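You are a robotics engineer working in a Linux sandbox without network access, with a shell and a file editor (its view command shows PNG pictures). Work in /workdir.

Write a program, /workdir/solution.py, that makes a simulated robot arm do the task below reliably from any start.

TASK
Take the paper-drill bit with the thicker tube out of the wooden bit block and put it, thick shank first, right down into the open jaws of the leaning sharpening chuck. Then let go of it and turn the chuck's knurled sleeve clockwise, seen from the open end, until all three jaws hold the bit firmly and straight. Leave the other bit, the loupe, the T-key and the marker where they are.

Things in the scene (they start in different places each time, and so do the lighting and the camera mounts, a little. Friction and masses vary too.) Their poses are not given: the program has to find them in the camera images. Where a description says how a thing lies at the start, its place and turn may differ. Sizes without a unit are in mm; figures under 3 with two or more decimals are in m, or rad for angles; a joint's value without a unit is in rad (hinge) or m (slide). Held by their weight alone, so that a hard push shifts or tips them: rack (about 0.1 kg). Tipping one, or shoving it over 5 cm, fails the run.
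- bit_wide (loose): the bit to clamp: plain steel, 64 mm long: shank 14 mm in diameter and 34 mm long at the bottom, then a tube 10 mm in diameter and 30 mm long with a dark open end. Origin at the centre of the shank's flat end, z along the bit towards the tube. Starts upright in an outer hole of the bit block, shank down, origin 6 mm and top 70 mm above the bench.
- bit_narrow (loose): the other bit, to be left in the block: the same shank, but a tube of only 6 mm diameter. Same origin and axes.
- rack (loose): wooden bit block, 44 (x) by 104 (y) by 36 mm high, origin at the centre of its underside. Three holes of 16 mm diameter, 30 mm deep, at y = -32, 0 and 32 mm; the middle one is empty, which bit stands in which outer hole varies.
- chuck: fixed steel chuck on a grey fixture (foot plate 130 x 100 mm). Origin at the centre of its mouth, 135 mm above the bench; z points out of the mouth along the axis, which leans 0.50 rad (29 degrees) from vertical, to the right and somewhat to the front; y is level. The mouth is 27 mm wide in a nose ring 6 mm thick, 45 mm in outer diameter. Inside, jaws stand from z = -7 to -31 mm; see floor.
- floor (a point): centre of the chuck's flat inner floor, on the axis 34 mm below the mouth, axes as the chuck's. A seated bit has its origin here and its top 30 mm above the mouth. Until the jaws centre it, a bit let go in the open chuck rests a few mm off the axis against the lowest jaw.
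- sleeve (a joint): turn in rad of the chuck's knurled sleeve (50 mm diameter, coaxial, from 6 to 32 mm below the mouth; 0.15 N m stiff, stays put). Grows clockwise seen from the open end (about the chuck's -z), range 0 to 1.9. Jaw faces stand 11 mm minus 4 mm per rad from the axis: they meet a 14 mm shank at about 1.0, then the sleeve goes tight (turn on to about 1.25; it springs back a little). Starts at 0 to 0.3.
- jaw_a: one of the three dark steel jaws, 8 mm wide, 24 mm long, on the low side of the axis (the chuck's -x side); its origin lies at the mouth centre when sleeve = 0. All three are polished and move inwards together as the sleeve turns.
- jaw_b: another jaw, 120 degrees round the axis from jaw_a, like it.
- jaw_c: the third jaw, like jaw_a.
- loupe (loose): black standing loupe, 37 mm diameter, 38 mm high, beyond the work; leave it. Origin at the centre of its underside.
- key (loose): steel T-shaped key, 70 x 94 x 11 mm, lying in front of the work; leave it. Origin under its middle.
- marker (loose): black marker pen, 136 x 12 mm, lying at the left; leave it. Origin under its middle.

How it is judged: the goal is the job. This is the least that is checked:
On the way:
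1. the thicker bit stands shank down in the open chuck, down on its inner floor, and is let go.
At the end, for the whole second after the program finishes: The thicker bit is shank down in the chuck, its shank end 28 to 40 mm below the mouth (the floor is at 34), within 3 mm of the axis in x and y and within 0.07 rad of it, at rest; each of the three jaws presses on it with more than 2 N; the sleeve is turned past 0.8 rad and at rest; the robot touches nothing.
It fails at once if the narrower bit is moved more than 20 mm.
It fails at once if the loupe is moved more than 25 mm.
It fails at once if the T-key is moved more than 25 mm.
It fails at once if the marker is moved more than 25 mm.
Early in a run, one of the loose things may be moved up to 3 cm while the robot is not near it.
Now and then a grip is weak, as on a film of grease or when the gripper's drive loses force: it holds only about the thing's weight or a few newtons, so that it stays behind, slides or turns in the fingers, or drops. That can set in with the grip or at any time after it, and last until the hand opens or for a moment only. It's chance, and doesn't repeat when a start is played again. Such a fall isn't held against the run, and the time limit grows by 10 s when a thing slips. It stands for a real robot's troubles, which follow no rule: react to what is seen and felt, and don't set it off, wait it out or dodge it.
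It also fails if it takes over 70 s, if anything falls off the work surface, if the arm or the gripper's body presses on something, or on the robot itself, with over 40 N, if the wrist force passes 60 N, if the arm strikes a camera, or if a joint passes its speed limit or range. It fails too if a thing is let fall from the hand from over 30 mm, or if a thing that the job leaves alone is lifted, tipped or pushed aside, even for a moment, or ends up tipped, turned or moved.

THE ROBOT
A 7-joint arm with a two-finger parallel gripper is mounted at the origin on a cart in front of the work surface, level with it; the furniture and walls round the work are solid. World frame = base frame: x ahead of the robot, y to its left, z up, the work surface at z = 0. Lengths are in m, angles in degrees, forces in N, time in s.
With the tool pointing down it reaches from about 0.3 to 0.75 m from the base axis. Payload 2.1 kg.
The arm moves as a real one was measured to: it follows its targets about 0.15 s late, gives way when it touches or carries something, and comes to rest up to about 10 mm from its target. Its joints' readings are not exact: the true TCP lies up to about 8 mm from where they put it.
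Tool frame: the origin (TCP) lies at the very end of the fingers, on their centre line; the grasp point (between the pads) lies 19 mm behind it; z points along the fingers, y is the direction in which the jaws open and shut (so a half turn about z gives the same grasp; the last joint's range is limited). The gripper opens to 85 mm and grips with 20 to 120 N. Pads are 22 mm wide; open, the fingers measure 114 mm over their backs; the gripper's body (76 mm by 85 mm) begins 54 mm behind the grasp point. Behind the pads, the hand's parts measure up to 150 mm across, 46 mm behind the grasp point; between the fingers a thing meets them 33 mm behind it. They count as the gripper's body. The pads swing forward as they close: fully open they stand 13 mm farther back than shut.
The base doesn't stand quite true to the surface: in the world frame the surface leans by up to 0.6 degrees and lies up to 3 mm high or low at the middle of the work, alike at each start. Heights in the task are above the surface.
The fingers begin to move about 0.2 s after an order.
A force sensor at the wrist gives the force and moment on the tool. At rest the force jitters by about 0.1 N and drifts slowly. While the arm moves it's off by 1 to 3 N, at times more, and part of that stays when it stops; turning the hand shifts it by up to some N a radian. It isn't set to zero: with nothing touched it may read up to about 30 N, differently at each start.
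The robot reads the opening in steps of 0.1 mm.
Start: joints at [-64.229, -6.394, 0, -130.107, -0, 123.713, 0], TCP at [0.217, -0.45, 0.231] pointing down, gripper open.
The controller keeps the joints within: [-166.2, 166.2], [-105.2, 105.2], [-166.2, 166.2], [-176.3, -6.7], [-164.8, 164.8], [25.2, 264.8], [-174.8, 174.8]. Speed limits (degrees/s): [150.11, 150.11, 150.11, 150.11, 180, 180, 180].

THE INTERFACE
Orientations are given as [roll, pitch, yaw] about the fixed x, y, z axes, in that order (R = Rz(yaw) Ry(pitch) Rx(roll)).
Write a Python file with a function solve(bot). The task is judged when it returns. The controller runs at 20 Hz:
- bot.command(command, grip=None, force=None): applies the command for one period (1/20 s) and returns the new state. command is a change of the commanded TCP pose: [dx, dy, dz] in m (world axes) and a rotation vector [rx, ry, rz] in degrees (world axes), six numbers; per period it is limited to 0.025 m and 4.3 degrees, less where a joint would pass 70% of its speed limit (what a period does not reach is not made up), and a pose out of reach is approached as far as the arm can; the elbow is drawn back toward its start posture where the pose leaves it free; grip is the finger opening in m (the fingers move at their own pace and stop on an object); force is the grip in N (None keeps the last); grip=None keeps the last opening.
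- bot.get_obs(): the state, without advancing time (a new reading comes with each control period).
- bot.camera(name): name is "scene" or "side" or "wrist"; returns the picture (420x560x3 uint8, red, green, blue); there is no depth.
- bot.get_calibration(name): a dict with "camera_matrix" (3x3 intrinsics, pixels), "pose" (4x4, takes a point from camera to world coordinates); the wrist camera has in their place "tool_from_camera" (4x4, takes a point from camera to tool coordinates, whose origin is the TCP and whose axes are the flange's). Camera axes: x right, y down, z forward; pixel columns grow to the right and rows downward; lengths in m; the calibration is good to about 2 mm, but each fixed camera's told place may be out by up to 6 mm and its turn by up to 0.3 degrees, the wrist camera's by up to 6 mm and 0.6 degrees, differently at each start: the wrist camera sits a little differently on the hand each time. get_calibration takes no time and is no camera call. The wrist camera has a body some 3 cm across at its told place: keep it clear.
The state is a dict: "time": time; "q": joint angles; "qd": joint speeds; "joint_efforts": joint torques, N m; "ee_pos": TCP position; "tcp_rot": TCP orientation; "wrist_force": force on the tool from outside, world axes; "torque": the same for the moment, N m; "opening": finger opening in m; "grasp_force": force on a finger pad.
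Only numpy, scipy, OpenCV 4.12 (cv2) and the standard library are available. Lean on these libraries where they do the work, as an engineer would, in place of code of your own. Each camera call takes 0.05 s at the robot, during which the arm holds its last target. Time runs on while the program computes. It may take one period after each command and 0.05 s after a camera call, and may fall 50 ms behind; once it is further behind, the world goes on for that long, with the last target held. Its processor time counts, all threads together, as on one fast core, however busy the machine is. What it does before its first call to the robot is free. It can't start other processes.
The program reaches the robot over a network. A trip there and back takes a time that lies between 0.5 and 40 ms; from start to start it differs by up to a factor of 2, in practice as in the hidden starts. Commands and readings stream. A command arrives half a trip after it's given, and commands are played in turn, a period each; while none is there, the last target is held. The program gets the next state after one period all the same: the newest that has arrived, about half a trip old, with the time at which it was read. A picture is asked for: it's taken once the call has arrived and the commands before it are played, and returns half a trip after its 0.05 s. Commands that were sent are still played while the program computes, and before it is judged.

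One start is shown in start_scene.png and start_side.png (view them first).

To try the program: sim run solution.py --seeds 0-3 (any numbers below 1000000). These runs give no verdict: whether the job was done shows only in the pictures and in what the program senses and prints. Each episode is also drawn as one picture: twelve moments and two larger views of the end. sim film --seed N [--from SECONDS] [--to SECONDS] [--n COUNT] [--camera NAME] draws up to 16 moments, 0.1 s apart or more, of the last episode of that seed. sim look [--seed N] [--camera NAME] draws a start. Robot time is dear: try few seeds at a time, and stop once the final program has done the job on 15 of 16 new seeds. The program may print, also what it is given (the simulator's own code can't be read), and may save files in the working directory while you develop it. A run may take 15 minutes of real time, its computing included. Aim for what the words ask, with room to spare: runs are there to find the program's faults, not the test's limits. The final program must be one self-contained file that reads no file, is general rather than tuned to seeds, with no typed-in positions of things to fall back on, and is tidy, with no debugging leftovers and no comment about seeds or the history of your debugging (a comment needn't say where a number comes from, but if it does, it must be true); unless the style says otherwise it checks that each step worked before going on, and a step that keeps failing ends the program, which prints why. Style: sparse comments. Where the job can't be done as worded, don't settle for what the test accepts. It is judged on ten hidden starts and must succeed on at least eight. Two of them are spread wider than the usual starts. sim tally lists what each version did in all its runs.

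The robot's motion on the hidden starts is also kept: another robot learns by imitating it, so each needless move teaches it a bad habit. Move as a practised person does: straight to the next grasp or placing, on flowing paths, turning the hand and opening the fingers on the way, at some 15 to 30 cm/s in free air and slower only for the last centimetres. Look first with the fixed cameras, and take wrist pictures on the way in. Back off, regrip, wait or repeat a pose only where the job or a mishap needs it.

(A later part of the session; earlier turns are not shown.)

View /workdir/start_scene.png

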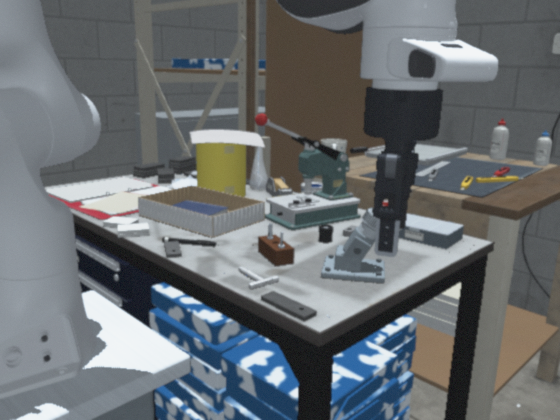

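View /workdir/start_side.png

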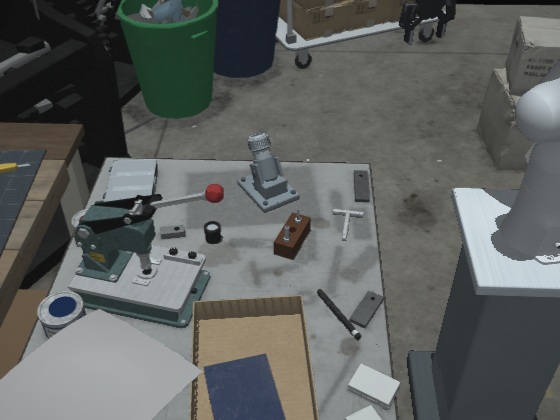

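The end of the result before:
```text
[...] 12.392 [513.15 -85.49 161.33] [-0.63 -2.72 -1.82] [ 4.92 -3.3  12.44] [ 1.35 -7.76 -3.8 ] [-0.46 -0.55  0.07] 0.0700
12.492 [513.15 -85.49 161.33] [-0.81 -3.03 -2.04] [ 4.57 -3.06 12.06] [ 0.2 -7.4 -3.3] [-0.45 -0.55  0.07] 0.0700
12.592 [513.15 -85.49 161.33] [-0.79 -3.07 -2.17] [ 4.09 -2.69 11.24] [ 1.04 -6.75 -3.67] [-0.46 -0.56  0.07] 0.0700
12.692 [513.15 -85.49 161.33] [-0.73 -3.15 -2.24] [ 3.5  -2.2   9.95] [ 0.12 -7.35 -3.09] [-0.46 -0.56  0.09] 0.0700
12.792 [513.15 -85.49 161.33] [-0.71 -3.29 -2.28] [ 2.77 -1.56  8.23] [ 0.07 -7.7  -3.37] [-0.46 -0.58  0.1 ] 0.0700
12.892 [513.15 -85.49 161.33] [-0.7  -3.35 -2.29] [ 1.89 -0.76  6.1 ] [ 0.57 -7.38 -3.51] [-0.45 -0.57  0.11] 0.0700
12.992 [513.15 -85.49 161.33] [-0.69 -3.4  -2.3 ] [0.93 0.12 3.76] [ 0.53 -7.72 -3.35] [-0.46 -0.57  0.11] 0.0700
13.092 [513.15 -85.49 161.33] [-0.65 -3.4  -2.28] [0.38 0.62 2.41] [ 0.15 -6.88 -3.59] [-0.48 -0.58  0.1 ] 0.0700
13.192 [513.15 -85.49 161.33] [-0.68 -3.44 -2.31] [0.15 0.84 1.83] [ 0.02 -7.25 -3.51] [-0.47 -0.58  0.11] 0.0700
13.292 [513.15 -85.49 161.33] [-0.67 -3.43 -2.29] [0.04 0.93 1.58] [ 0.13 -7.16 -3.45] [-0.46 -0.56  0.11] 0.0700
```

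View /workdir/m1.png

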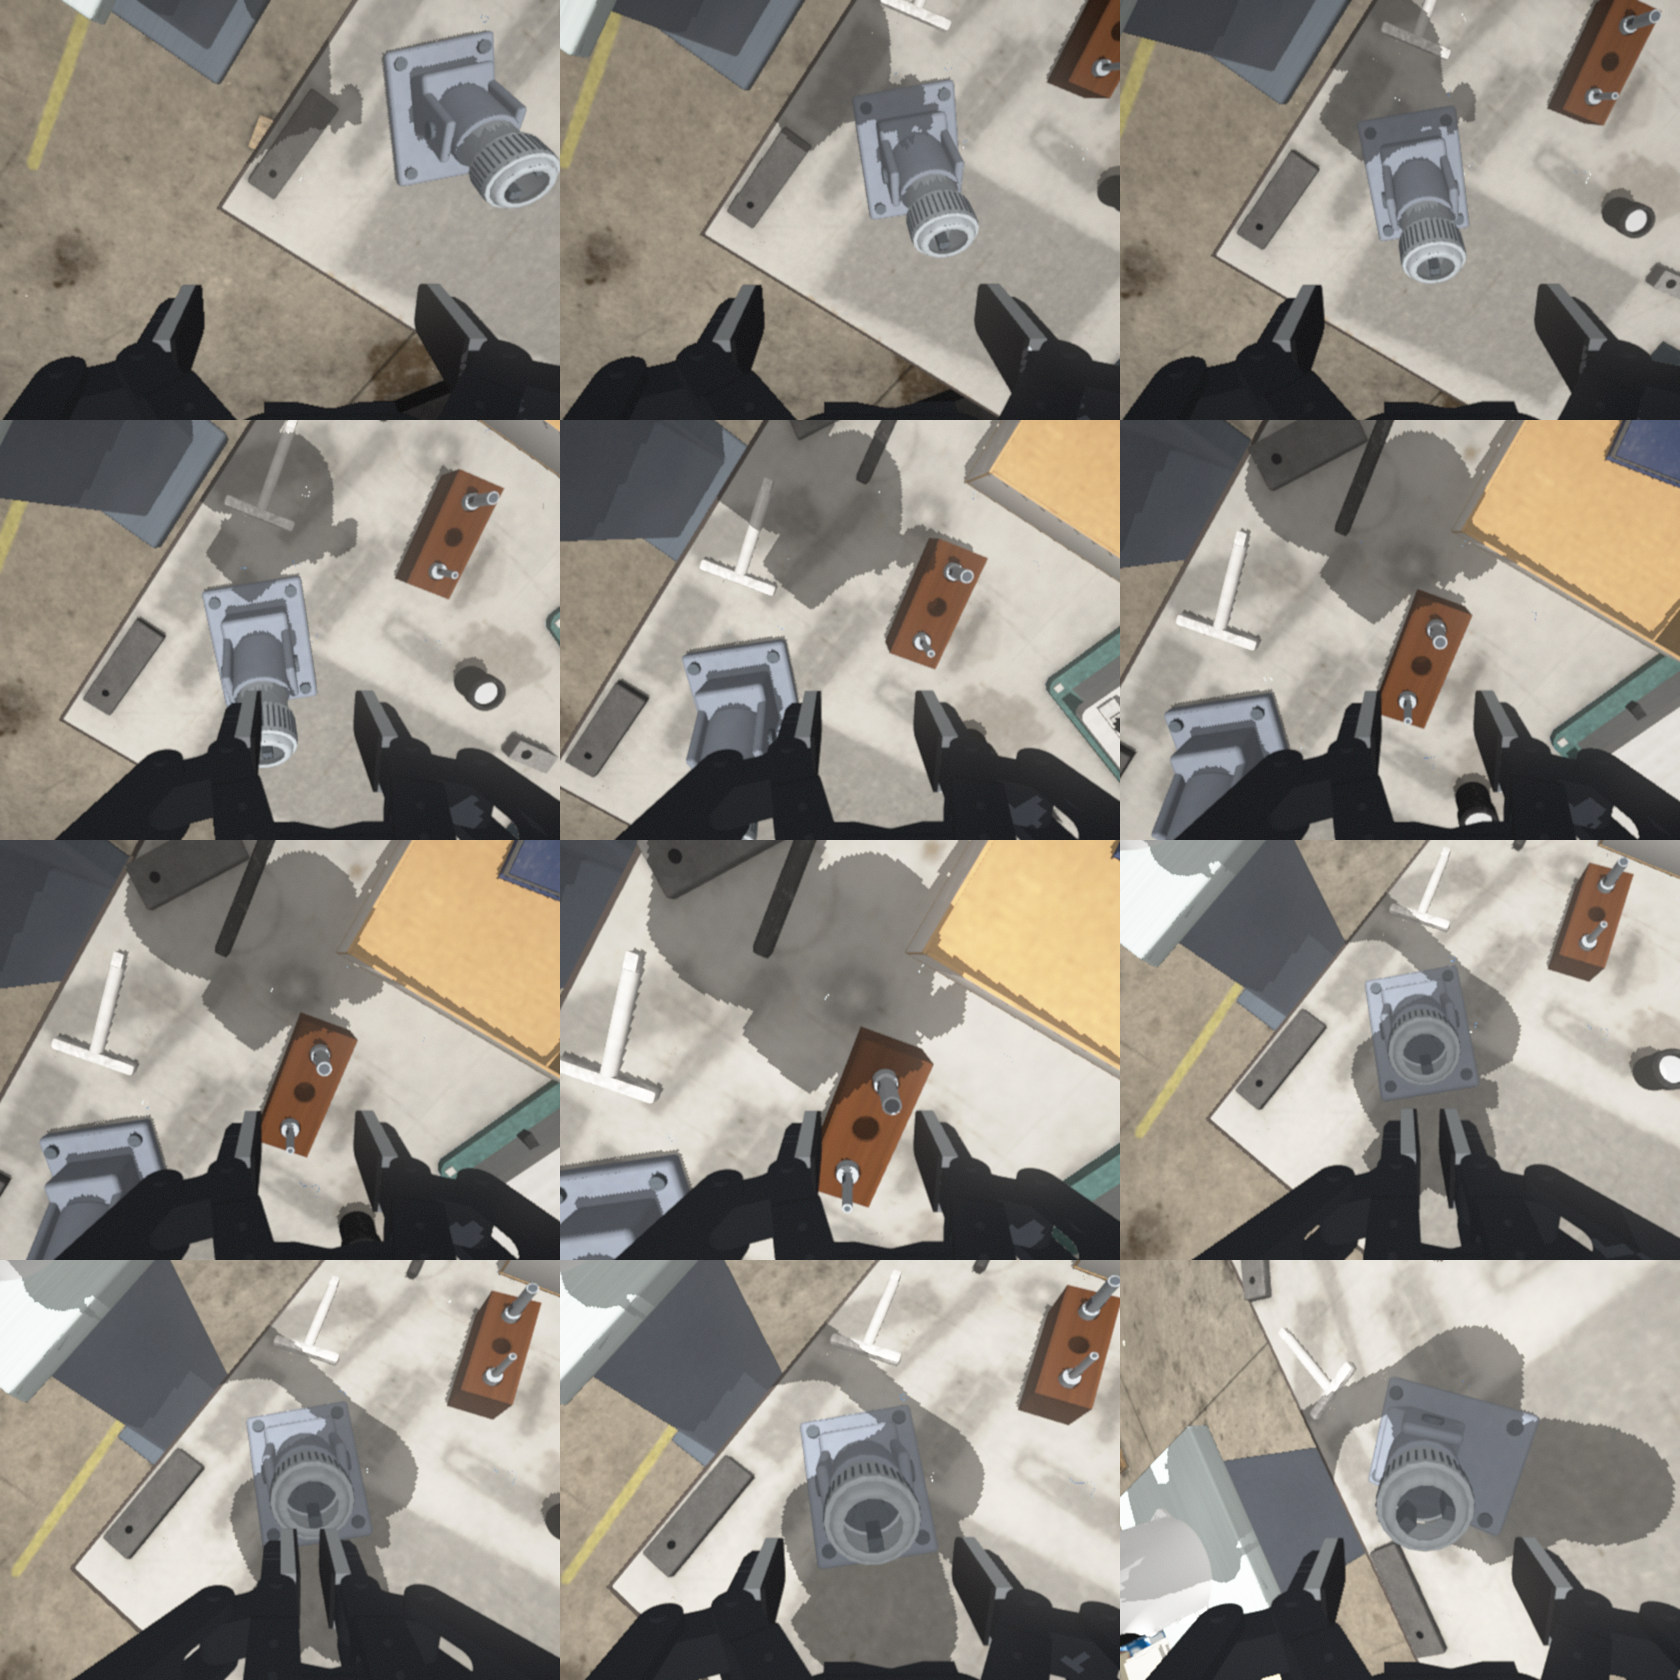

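```bash
cd /workdir; python3 - <<'E'
import pickle,cv2,numpy as np
L,P,c=pickle.load(open('d/ex.pkl','rb'))
def cr(i,x,y,w=150,f=4): return cv2.resize(P[i][1][y:y+w,x:x+w,::-1],None,fx=f,fy=f,interpolation=cv2.INTER_CUBIC)
a=np.hstack([cr(1,360,20,200,3),cr(2,260,70,200,3),cr(9,230,130)])
b=np.hstack([cr(11,235,170),cr(8,245,180,200,3),cr(6,230,165)])
c=np.hstack([cr(0,120,260),cr(0,390,260),cr(9,235,250)])
cv2.imwrite('m1.png',np.vstack([a,b,c]))
E
```

View /workdir/m1.png

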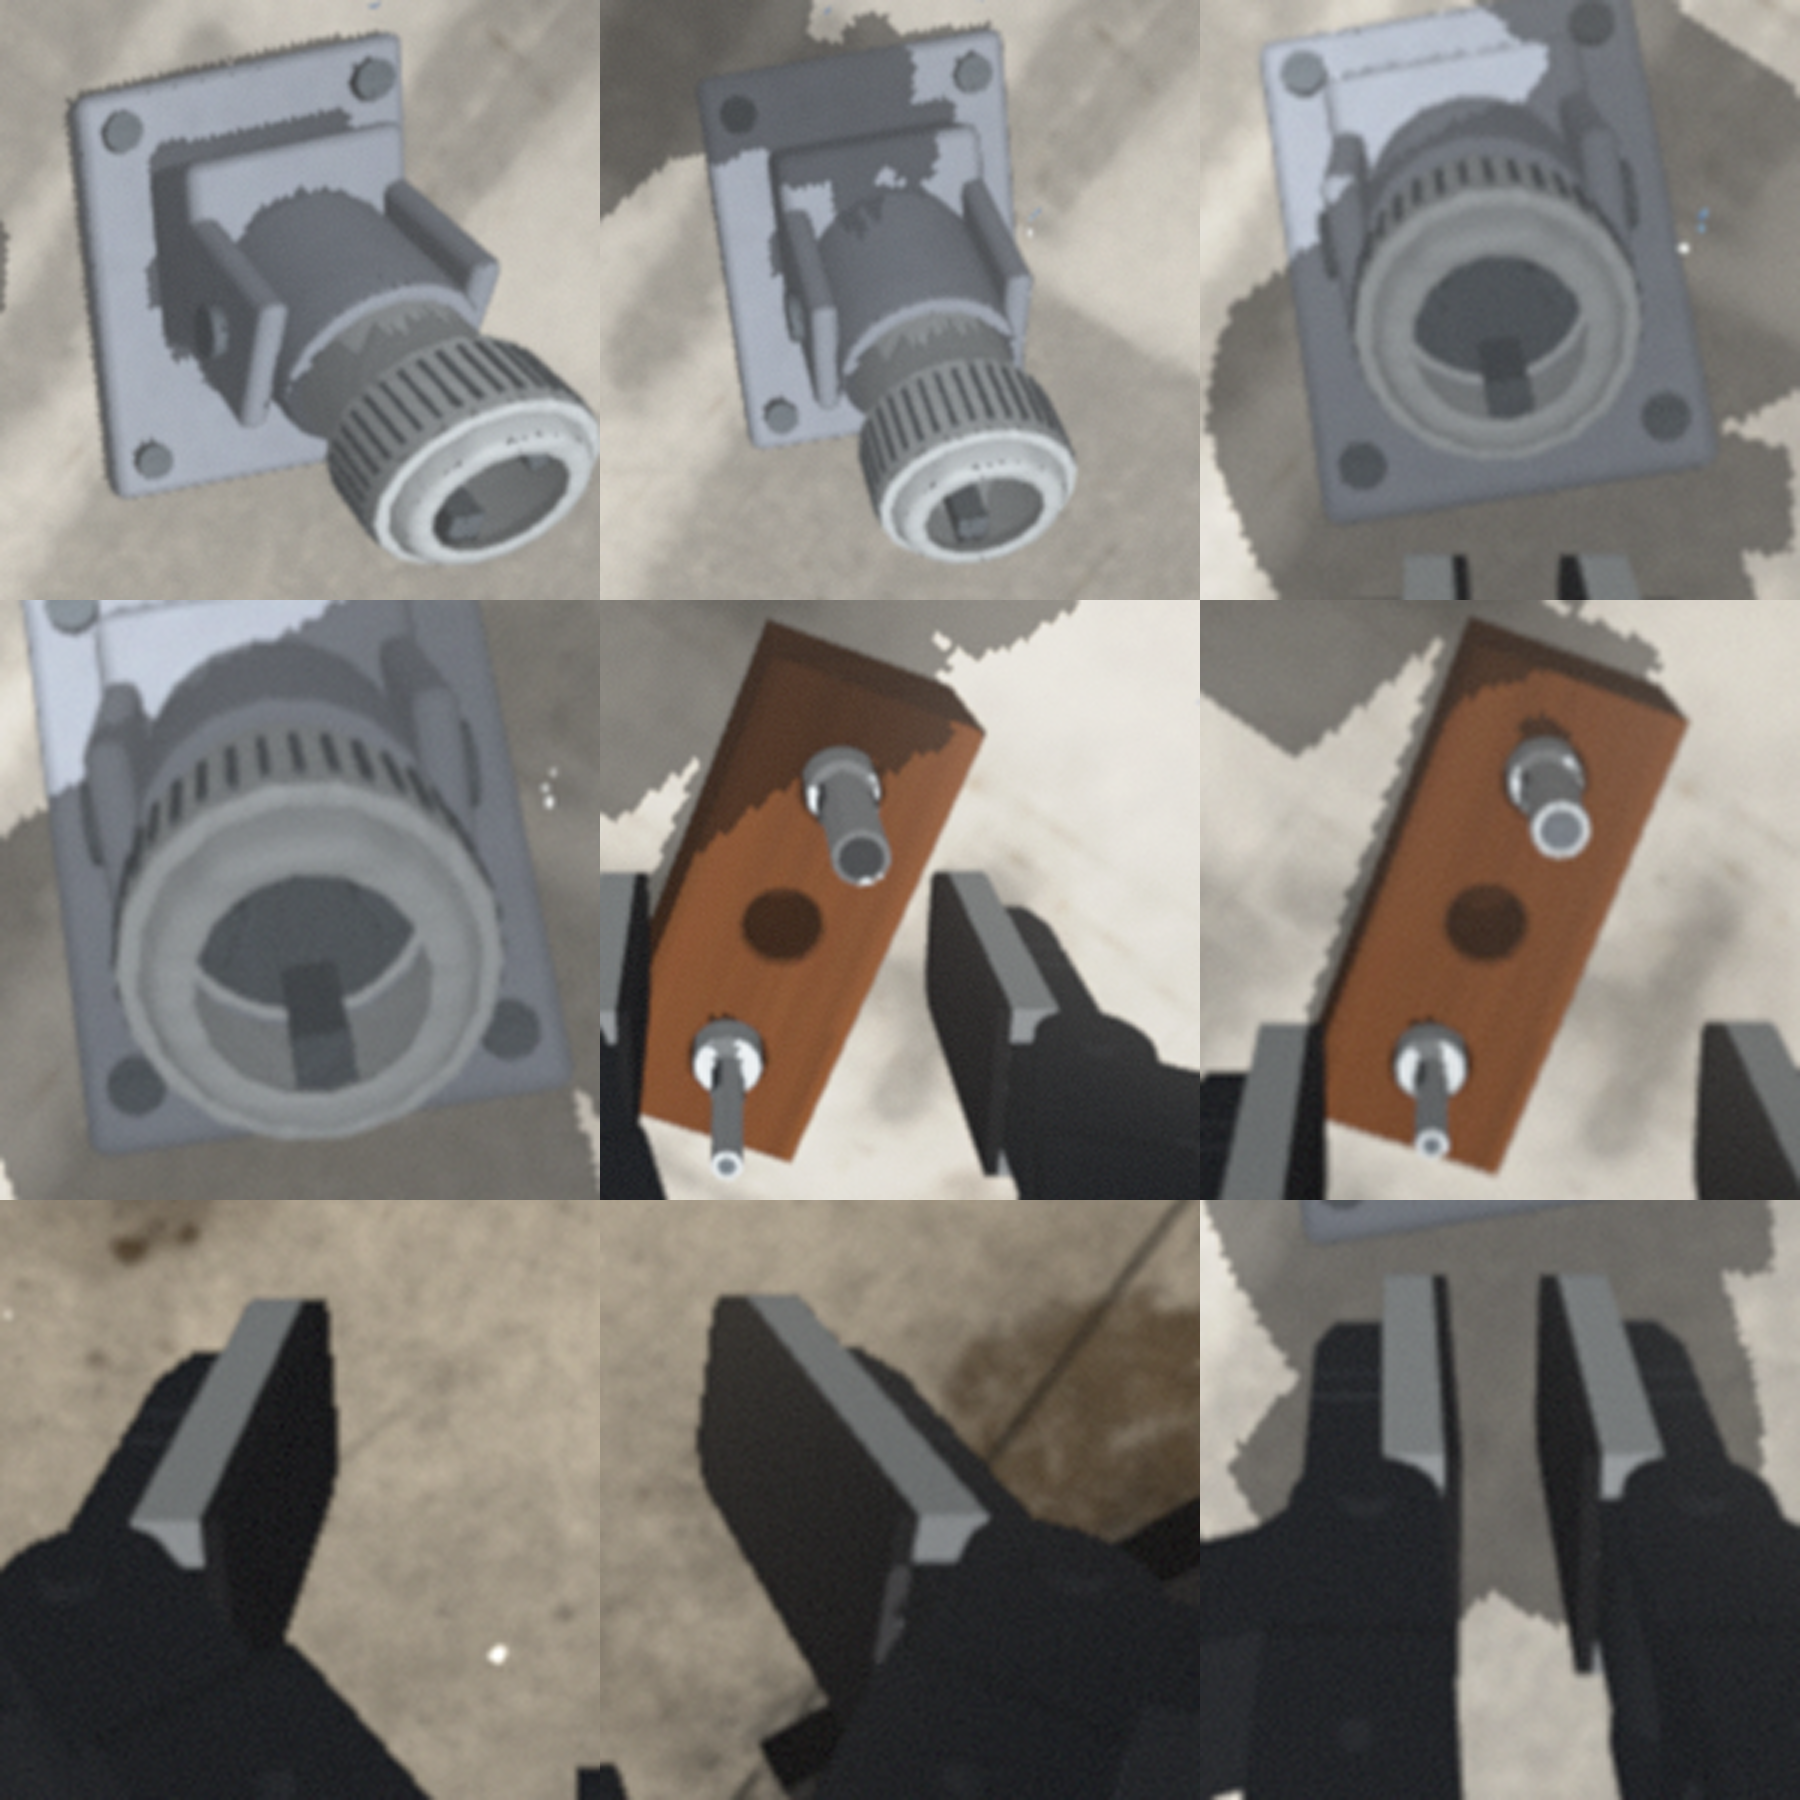

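```bash
cd /workdir; cat > ba.py <<'E'
import pickle,cv2,numpy as np
from scipy.spatial.transform import Rotation as Rot
from scipy.optimize import least_squares
np.set_printoptions(precision=2,suppress=True,linewidth=200)
L,P,c=pickle.load(open('d/ex.pkl','rb'))
K=c['camera_matrix'];TC=c['tool_from_camera']
def tool(o):
    T=np.eye(4);T[:3,:3]=Rot.from_euler('xyz',o['tcp_rot'],degrees=True).as_matrix();T[:3,3]=o['ee_pos'];return T
def se(v):
    T=np.eye(4);T[:3,:3]=Rot.from_rotvec(np.radians(v[3:])).as_matrix();T[:3,3]=np.array(v[:3])/1e3;return T
def proj(T,X):
    Y=(X-T[:3,3])@T[:3,:3];return Y[:,:2]/Y[:,2:]*K[0,0]+K[:2,2]
th=np.linspace(0,2*np.pi,48,endpoint=False)
def circ(c,r,e1,e2,s=1):
    t=th[::s];return np.array(c)+r*(np.cos(t)[:,None]*e1+np.sin(t)[:,None]*e2),-np.sin(t)[:,None]*e1+np.cos(t)[:,None]*e2
def line(a,b,n=20):
    a,b=np.array(a,float),np.array(b,float);return a+(b-a)*np.linspace(.1,.9,n)[:,None],np.tile((b-a)/np.linalg.norm(b-a),(n,1))
ex,ey,ez=np.eye(3);A=np.array([np.sin(.5),0,np.cos(.5)]);E1=np.array([np.cos(.5),0,-np.sin(.5)])
names='u0 bu bv bz br ph rm rs zs zm'.split(); d0=np.array([-45,53,38,16,6.5,10,13.5,24.5,-7,-.0])
def model(d):
    u0,bu,bv,bz,br,ph,rm,rs,zs,zm=d;m=np.array([0,0,135.]);S=[]
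    S+=[circ(m+A*zm,rm,E1,ey),circ(m+A*zs,rs,E1,ey)]
    for a in(-1,1):
        for b in(-1,1):S.append(circ([u0+a*bu,b*bv,bz],br,ex,ey,3))
        S+=[line([u0+a*65,-50,ph],[u0+a*65,50,ph]),line([u0-65,a*50,ph],[u0+65,a*50,ph])]
    return np.vstack([s[0] for s in S])/1e3,np.vstack([s[1] for s in S])
idx=[1,2,3,4,9,10,11,12]
def unpack(p,j):
    X,Tn=model(p[:10]);W=se(np.r_[p[10:13],0,0,p[13]])@se([0,0,0,p[14],p[15],0])
    a,b=tool(P[idx[j]][2]),tool(P[idx[j]][3]);T=b.copy();T[:3,3]=a[:3,3]+(b[:3,3]-a[:3,3])*p[22]
    T=T@se(np.r_[p[16:19],0,0,0])@TC@se(np.r_[0,0,0,p[19:22]])@se(np.r_[p[23+3*j:26+3*j],0,0,0])
    return X,Tn,np.linalg.inv(W)@T
p0=np.r_[d0,502.5,-75,0,-44,0,0,0,0,0,0,0,0,1,np.zeros(3*len(idx))]
sg=np.r_[5,5,5,5,2,3,.3,1,1,.3,20,20,10,5,.5,.5,4,4,4,.4,.4,.4,1,np.ones(3*len(idx))*.7]
def match(j,p,r):
    X,Tn,T=unpack(p,j);u=proj(T,X);t=proj(T,X+Tn*1e-4)-u;t/=np.linalg.norm(t,axis=1)[:,None];n=t[:,::-1]*[1,-1]
    g=np.log(cv2.GaussianBlur(P[idx[j]][1].astype(np.float32),(0,0),.6)+10)
    s=np.arange(-r-1,r+1.01,.5);q=(u[:,None]+n[:,None]*s[:,None]).astype(np.float32)
    v=cv2.remap(g,q[...,0],q[...,1],cv2.INTER_LINEAR);G=np.linalg.norm(v[:,2:]-v[:,:-2],axis=2);s=s[1:-1]
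    k=np.argmax((G*np.exp(-.5*(s/r)**2))[:,1:-1],1)+1;i=np.arange(len(k));a,b,c_=G[i,k-1],G[i,k],G[i,k+1]
    off=s[k]+.25*np.clip((a-c_)/np.minimum(a-2*b+c_,-1e-6),-1,1)
    return u+n*off[:,None],n,(b>.04)&(b>=a)&(b>=c_)
p=p0.copy()
pts={1:[(360+122/3,20+131/3),(360+372/3,20+79/3),(360+153/3,20+459/3),(360+502/3,20+502/3)],9:[(230+102/4,130+73/4),(230+391/4,130+22/4),(230+162/4,130+466/4),(230+301/4,130+335/4)]}
def r0(p):
    R=[(p-p0)/sg]
    for i,q in pts.items():
        _,_,T=unpack(p,idx.index(i));X=np.array([[-98,-38,16],[-98,38,16],[8,-38,16],[0,0,135]])/1e3
        R.append((proj(T,X)-q).ravel())
    return np.concatenate(R)
p=least_squares(r0,p).x;print(r0(p)[-16:])
for r in(6,5,4,3,2,2,1.5):
    M=[match(j,p,r) for j in range(len(idx))]
    def res(p):
        R=[(p-p0)/sg*.6]
        for j,(q,n,ok) in enumerate(M):
            X,_,T=unpack(p,j);R.append(((proj(T,X)-q)*n).sum(1)[ok])
        return np.concatenate(R)
    p=least_squares(res,p,loss='soft_l1' if r>2 else 'cauchy',f_scale=.6).x
print(dict(zip(names,p[:10].round(2))));print('chuck',p[10:16],'cam',p[16:22],'t',p[22]);print(p[23:].reshape(-1,3))
pickle.dump(p,open('d/ba.pkl','wb'))
out=[]
for j,i in enumerate(idx):
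    X,_,T=unpack(p,j);u=proj(T,X);x,y=np.clip(u.mean(0).astype(int)-100,0,[360,220])
    im=cv2.resize(P[i][1][y:y+200,x:x+200,::-1],None,fx=2.4,fy=2.4,interpolation=cv2.INTER_CUBIC)
    for a in (u-[x,y]+.5)*2.4-.5: cv2.circle(im,tuple(np.int32(a*16)),12,(0,0,255),-1,cv2.LINE_AA,4)
    out.append(im)
cv2.imwrite('m1.png',np.vstack([np.hstack(out[:4]),np.hstack(out[4:])]))
T=se(np.r_[p[16:19],0,0,0])@TC@se(np.r_[0,0,0,p[19:22]])
def bp(q,y):
    d=T[:3,:3]@np.linalg.solve(K,[q[0],q[1],1]);return (T[:3,3]+d*(y/1e3-T[1,3])/d[1])*1e3
for q in[(328,1300),(338,1460),(288,1635),(203,1520)]:print(bp((120+q[0]/4-.375,260+(q[1]-1200)/4-.375),42.7))
for q in[(718,1296),(699,1455),(828,1700),(918,1515)]:print(bp((390+(q[0]-600)/4-.375,260+(q[1]-1200)/4-.375),-42.7))
E
python3 ba.py
```

View /workdir/m1.png

```text
[ 0.44 -0.55  0.23 -0.45  0.23  1.27 -0.83 -0.4   0.28 -0.4  -0.39 -0.74  0.68  0.98 -0.23  0.31]
{'u0': np.float64(-45.44), 'bu': np.float64(51.44), 'bv': np.float64(37.64), 'bz': np.float64(15.97), 'br': np.float64(6.01), 'ph': np.float64(8.5), 'rm': np.float64(14.28), 'rs': np.float64(24.19), 'zs': np.float64(-6.38), 'zm': np.float64(-0.03)}
chuck [507.59 -78.01   6.42 -44.42  -0.74   0.03] cam [ 0.27 -2.2   1.58  0.52  0.36 -0.8 ] t -0.037673645158722964
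[[ 5.56 -0.3  -0.11]
 [-0.06  0.24  0.07]
 [-1.51  0.01 -0.14]
 [-2.59  0.14  1.55]
 [ 0.73 -0.38  0.3 ]
 [ 0.28 -0.03  0.01]
 [-0.13  0.14 -0.41]
 [ 0.    0.08  0.  ]]
[ -5.97  42.7  -10.13]
[12.72 42.7  -9.61]
[ 15.52  42.7  -32.07]
[-10.55  42.7  -51.27]
[ -8.91 -42.7  -12.57]
[  8.49 -42.7  -13.27]
[ 10.76 -42.7  -43.82]
[-11.93 -42.7  -50.99]
```

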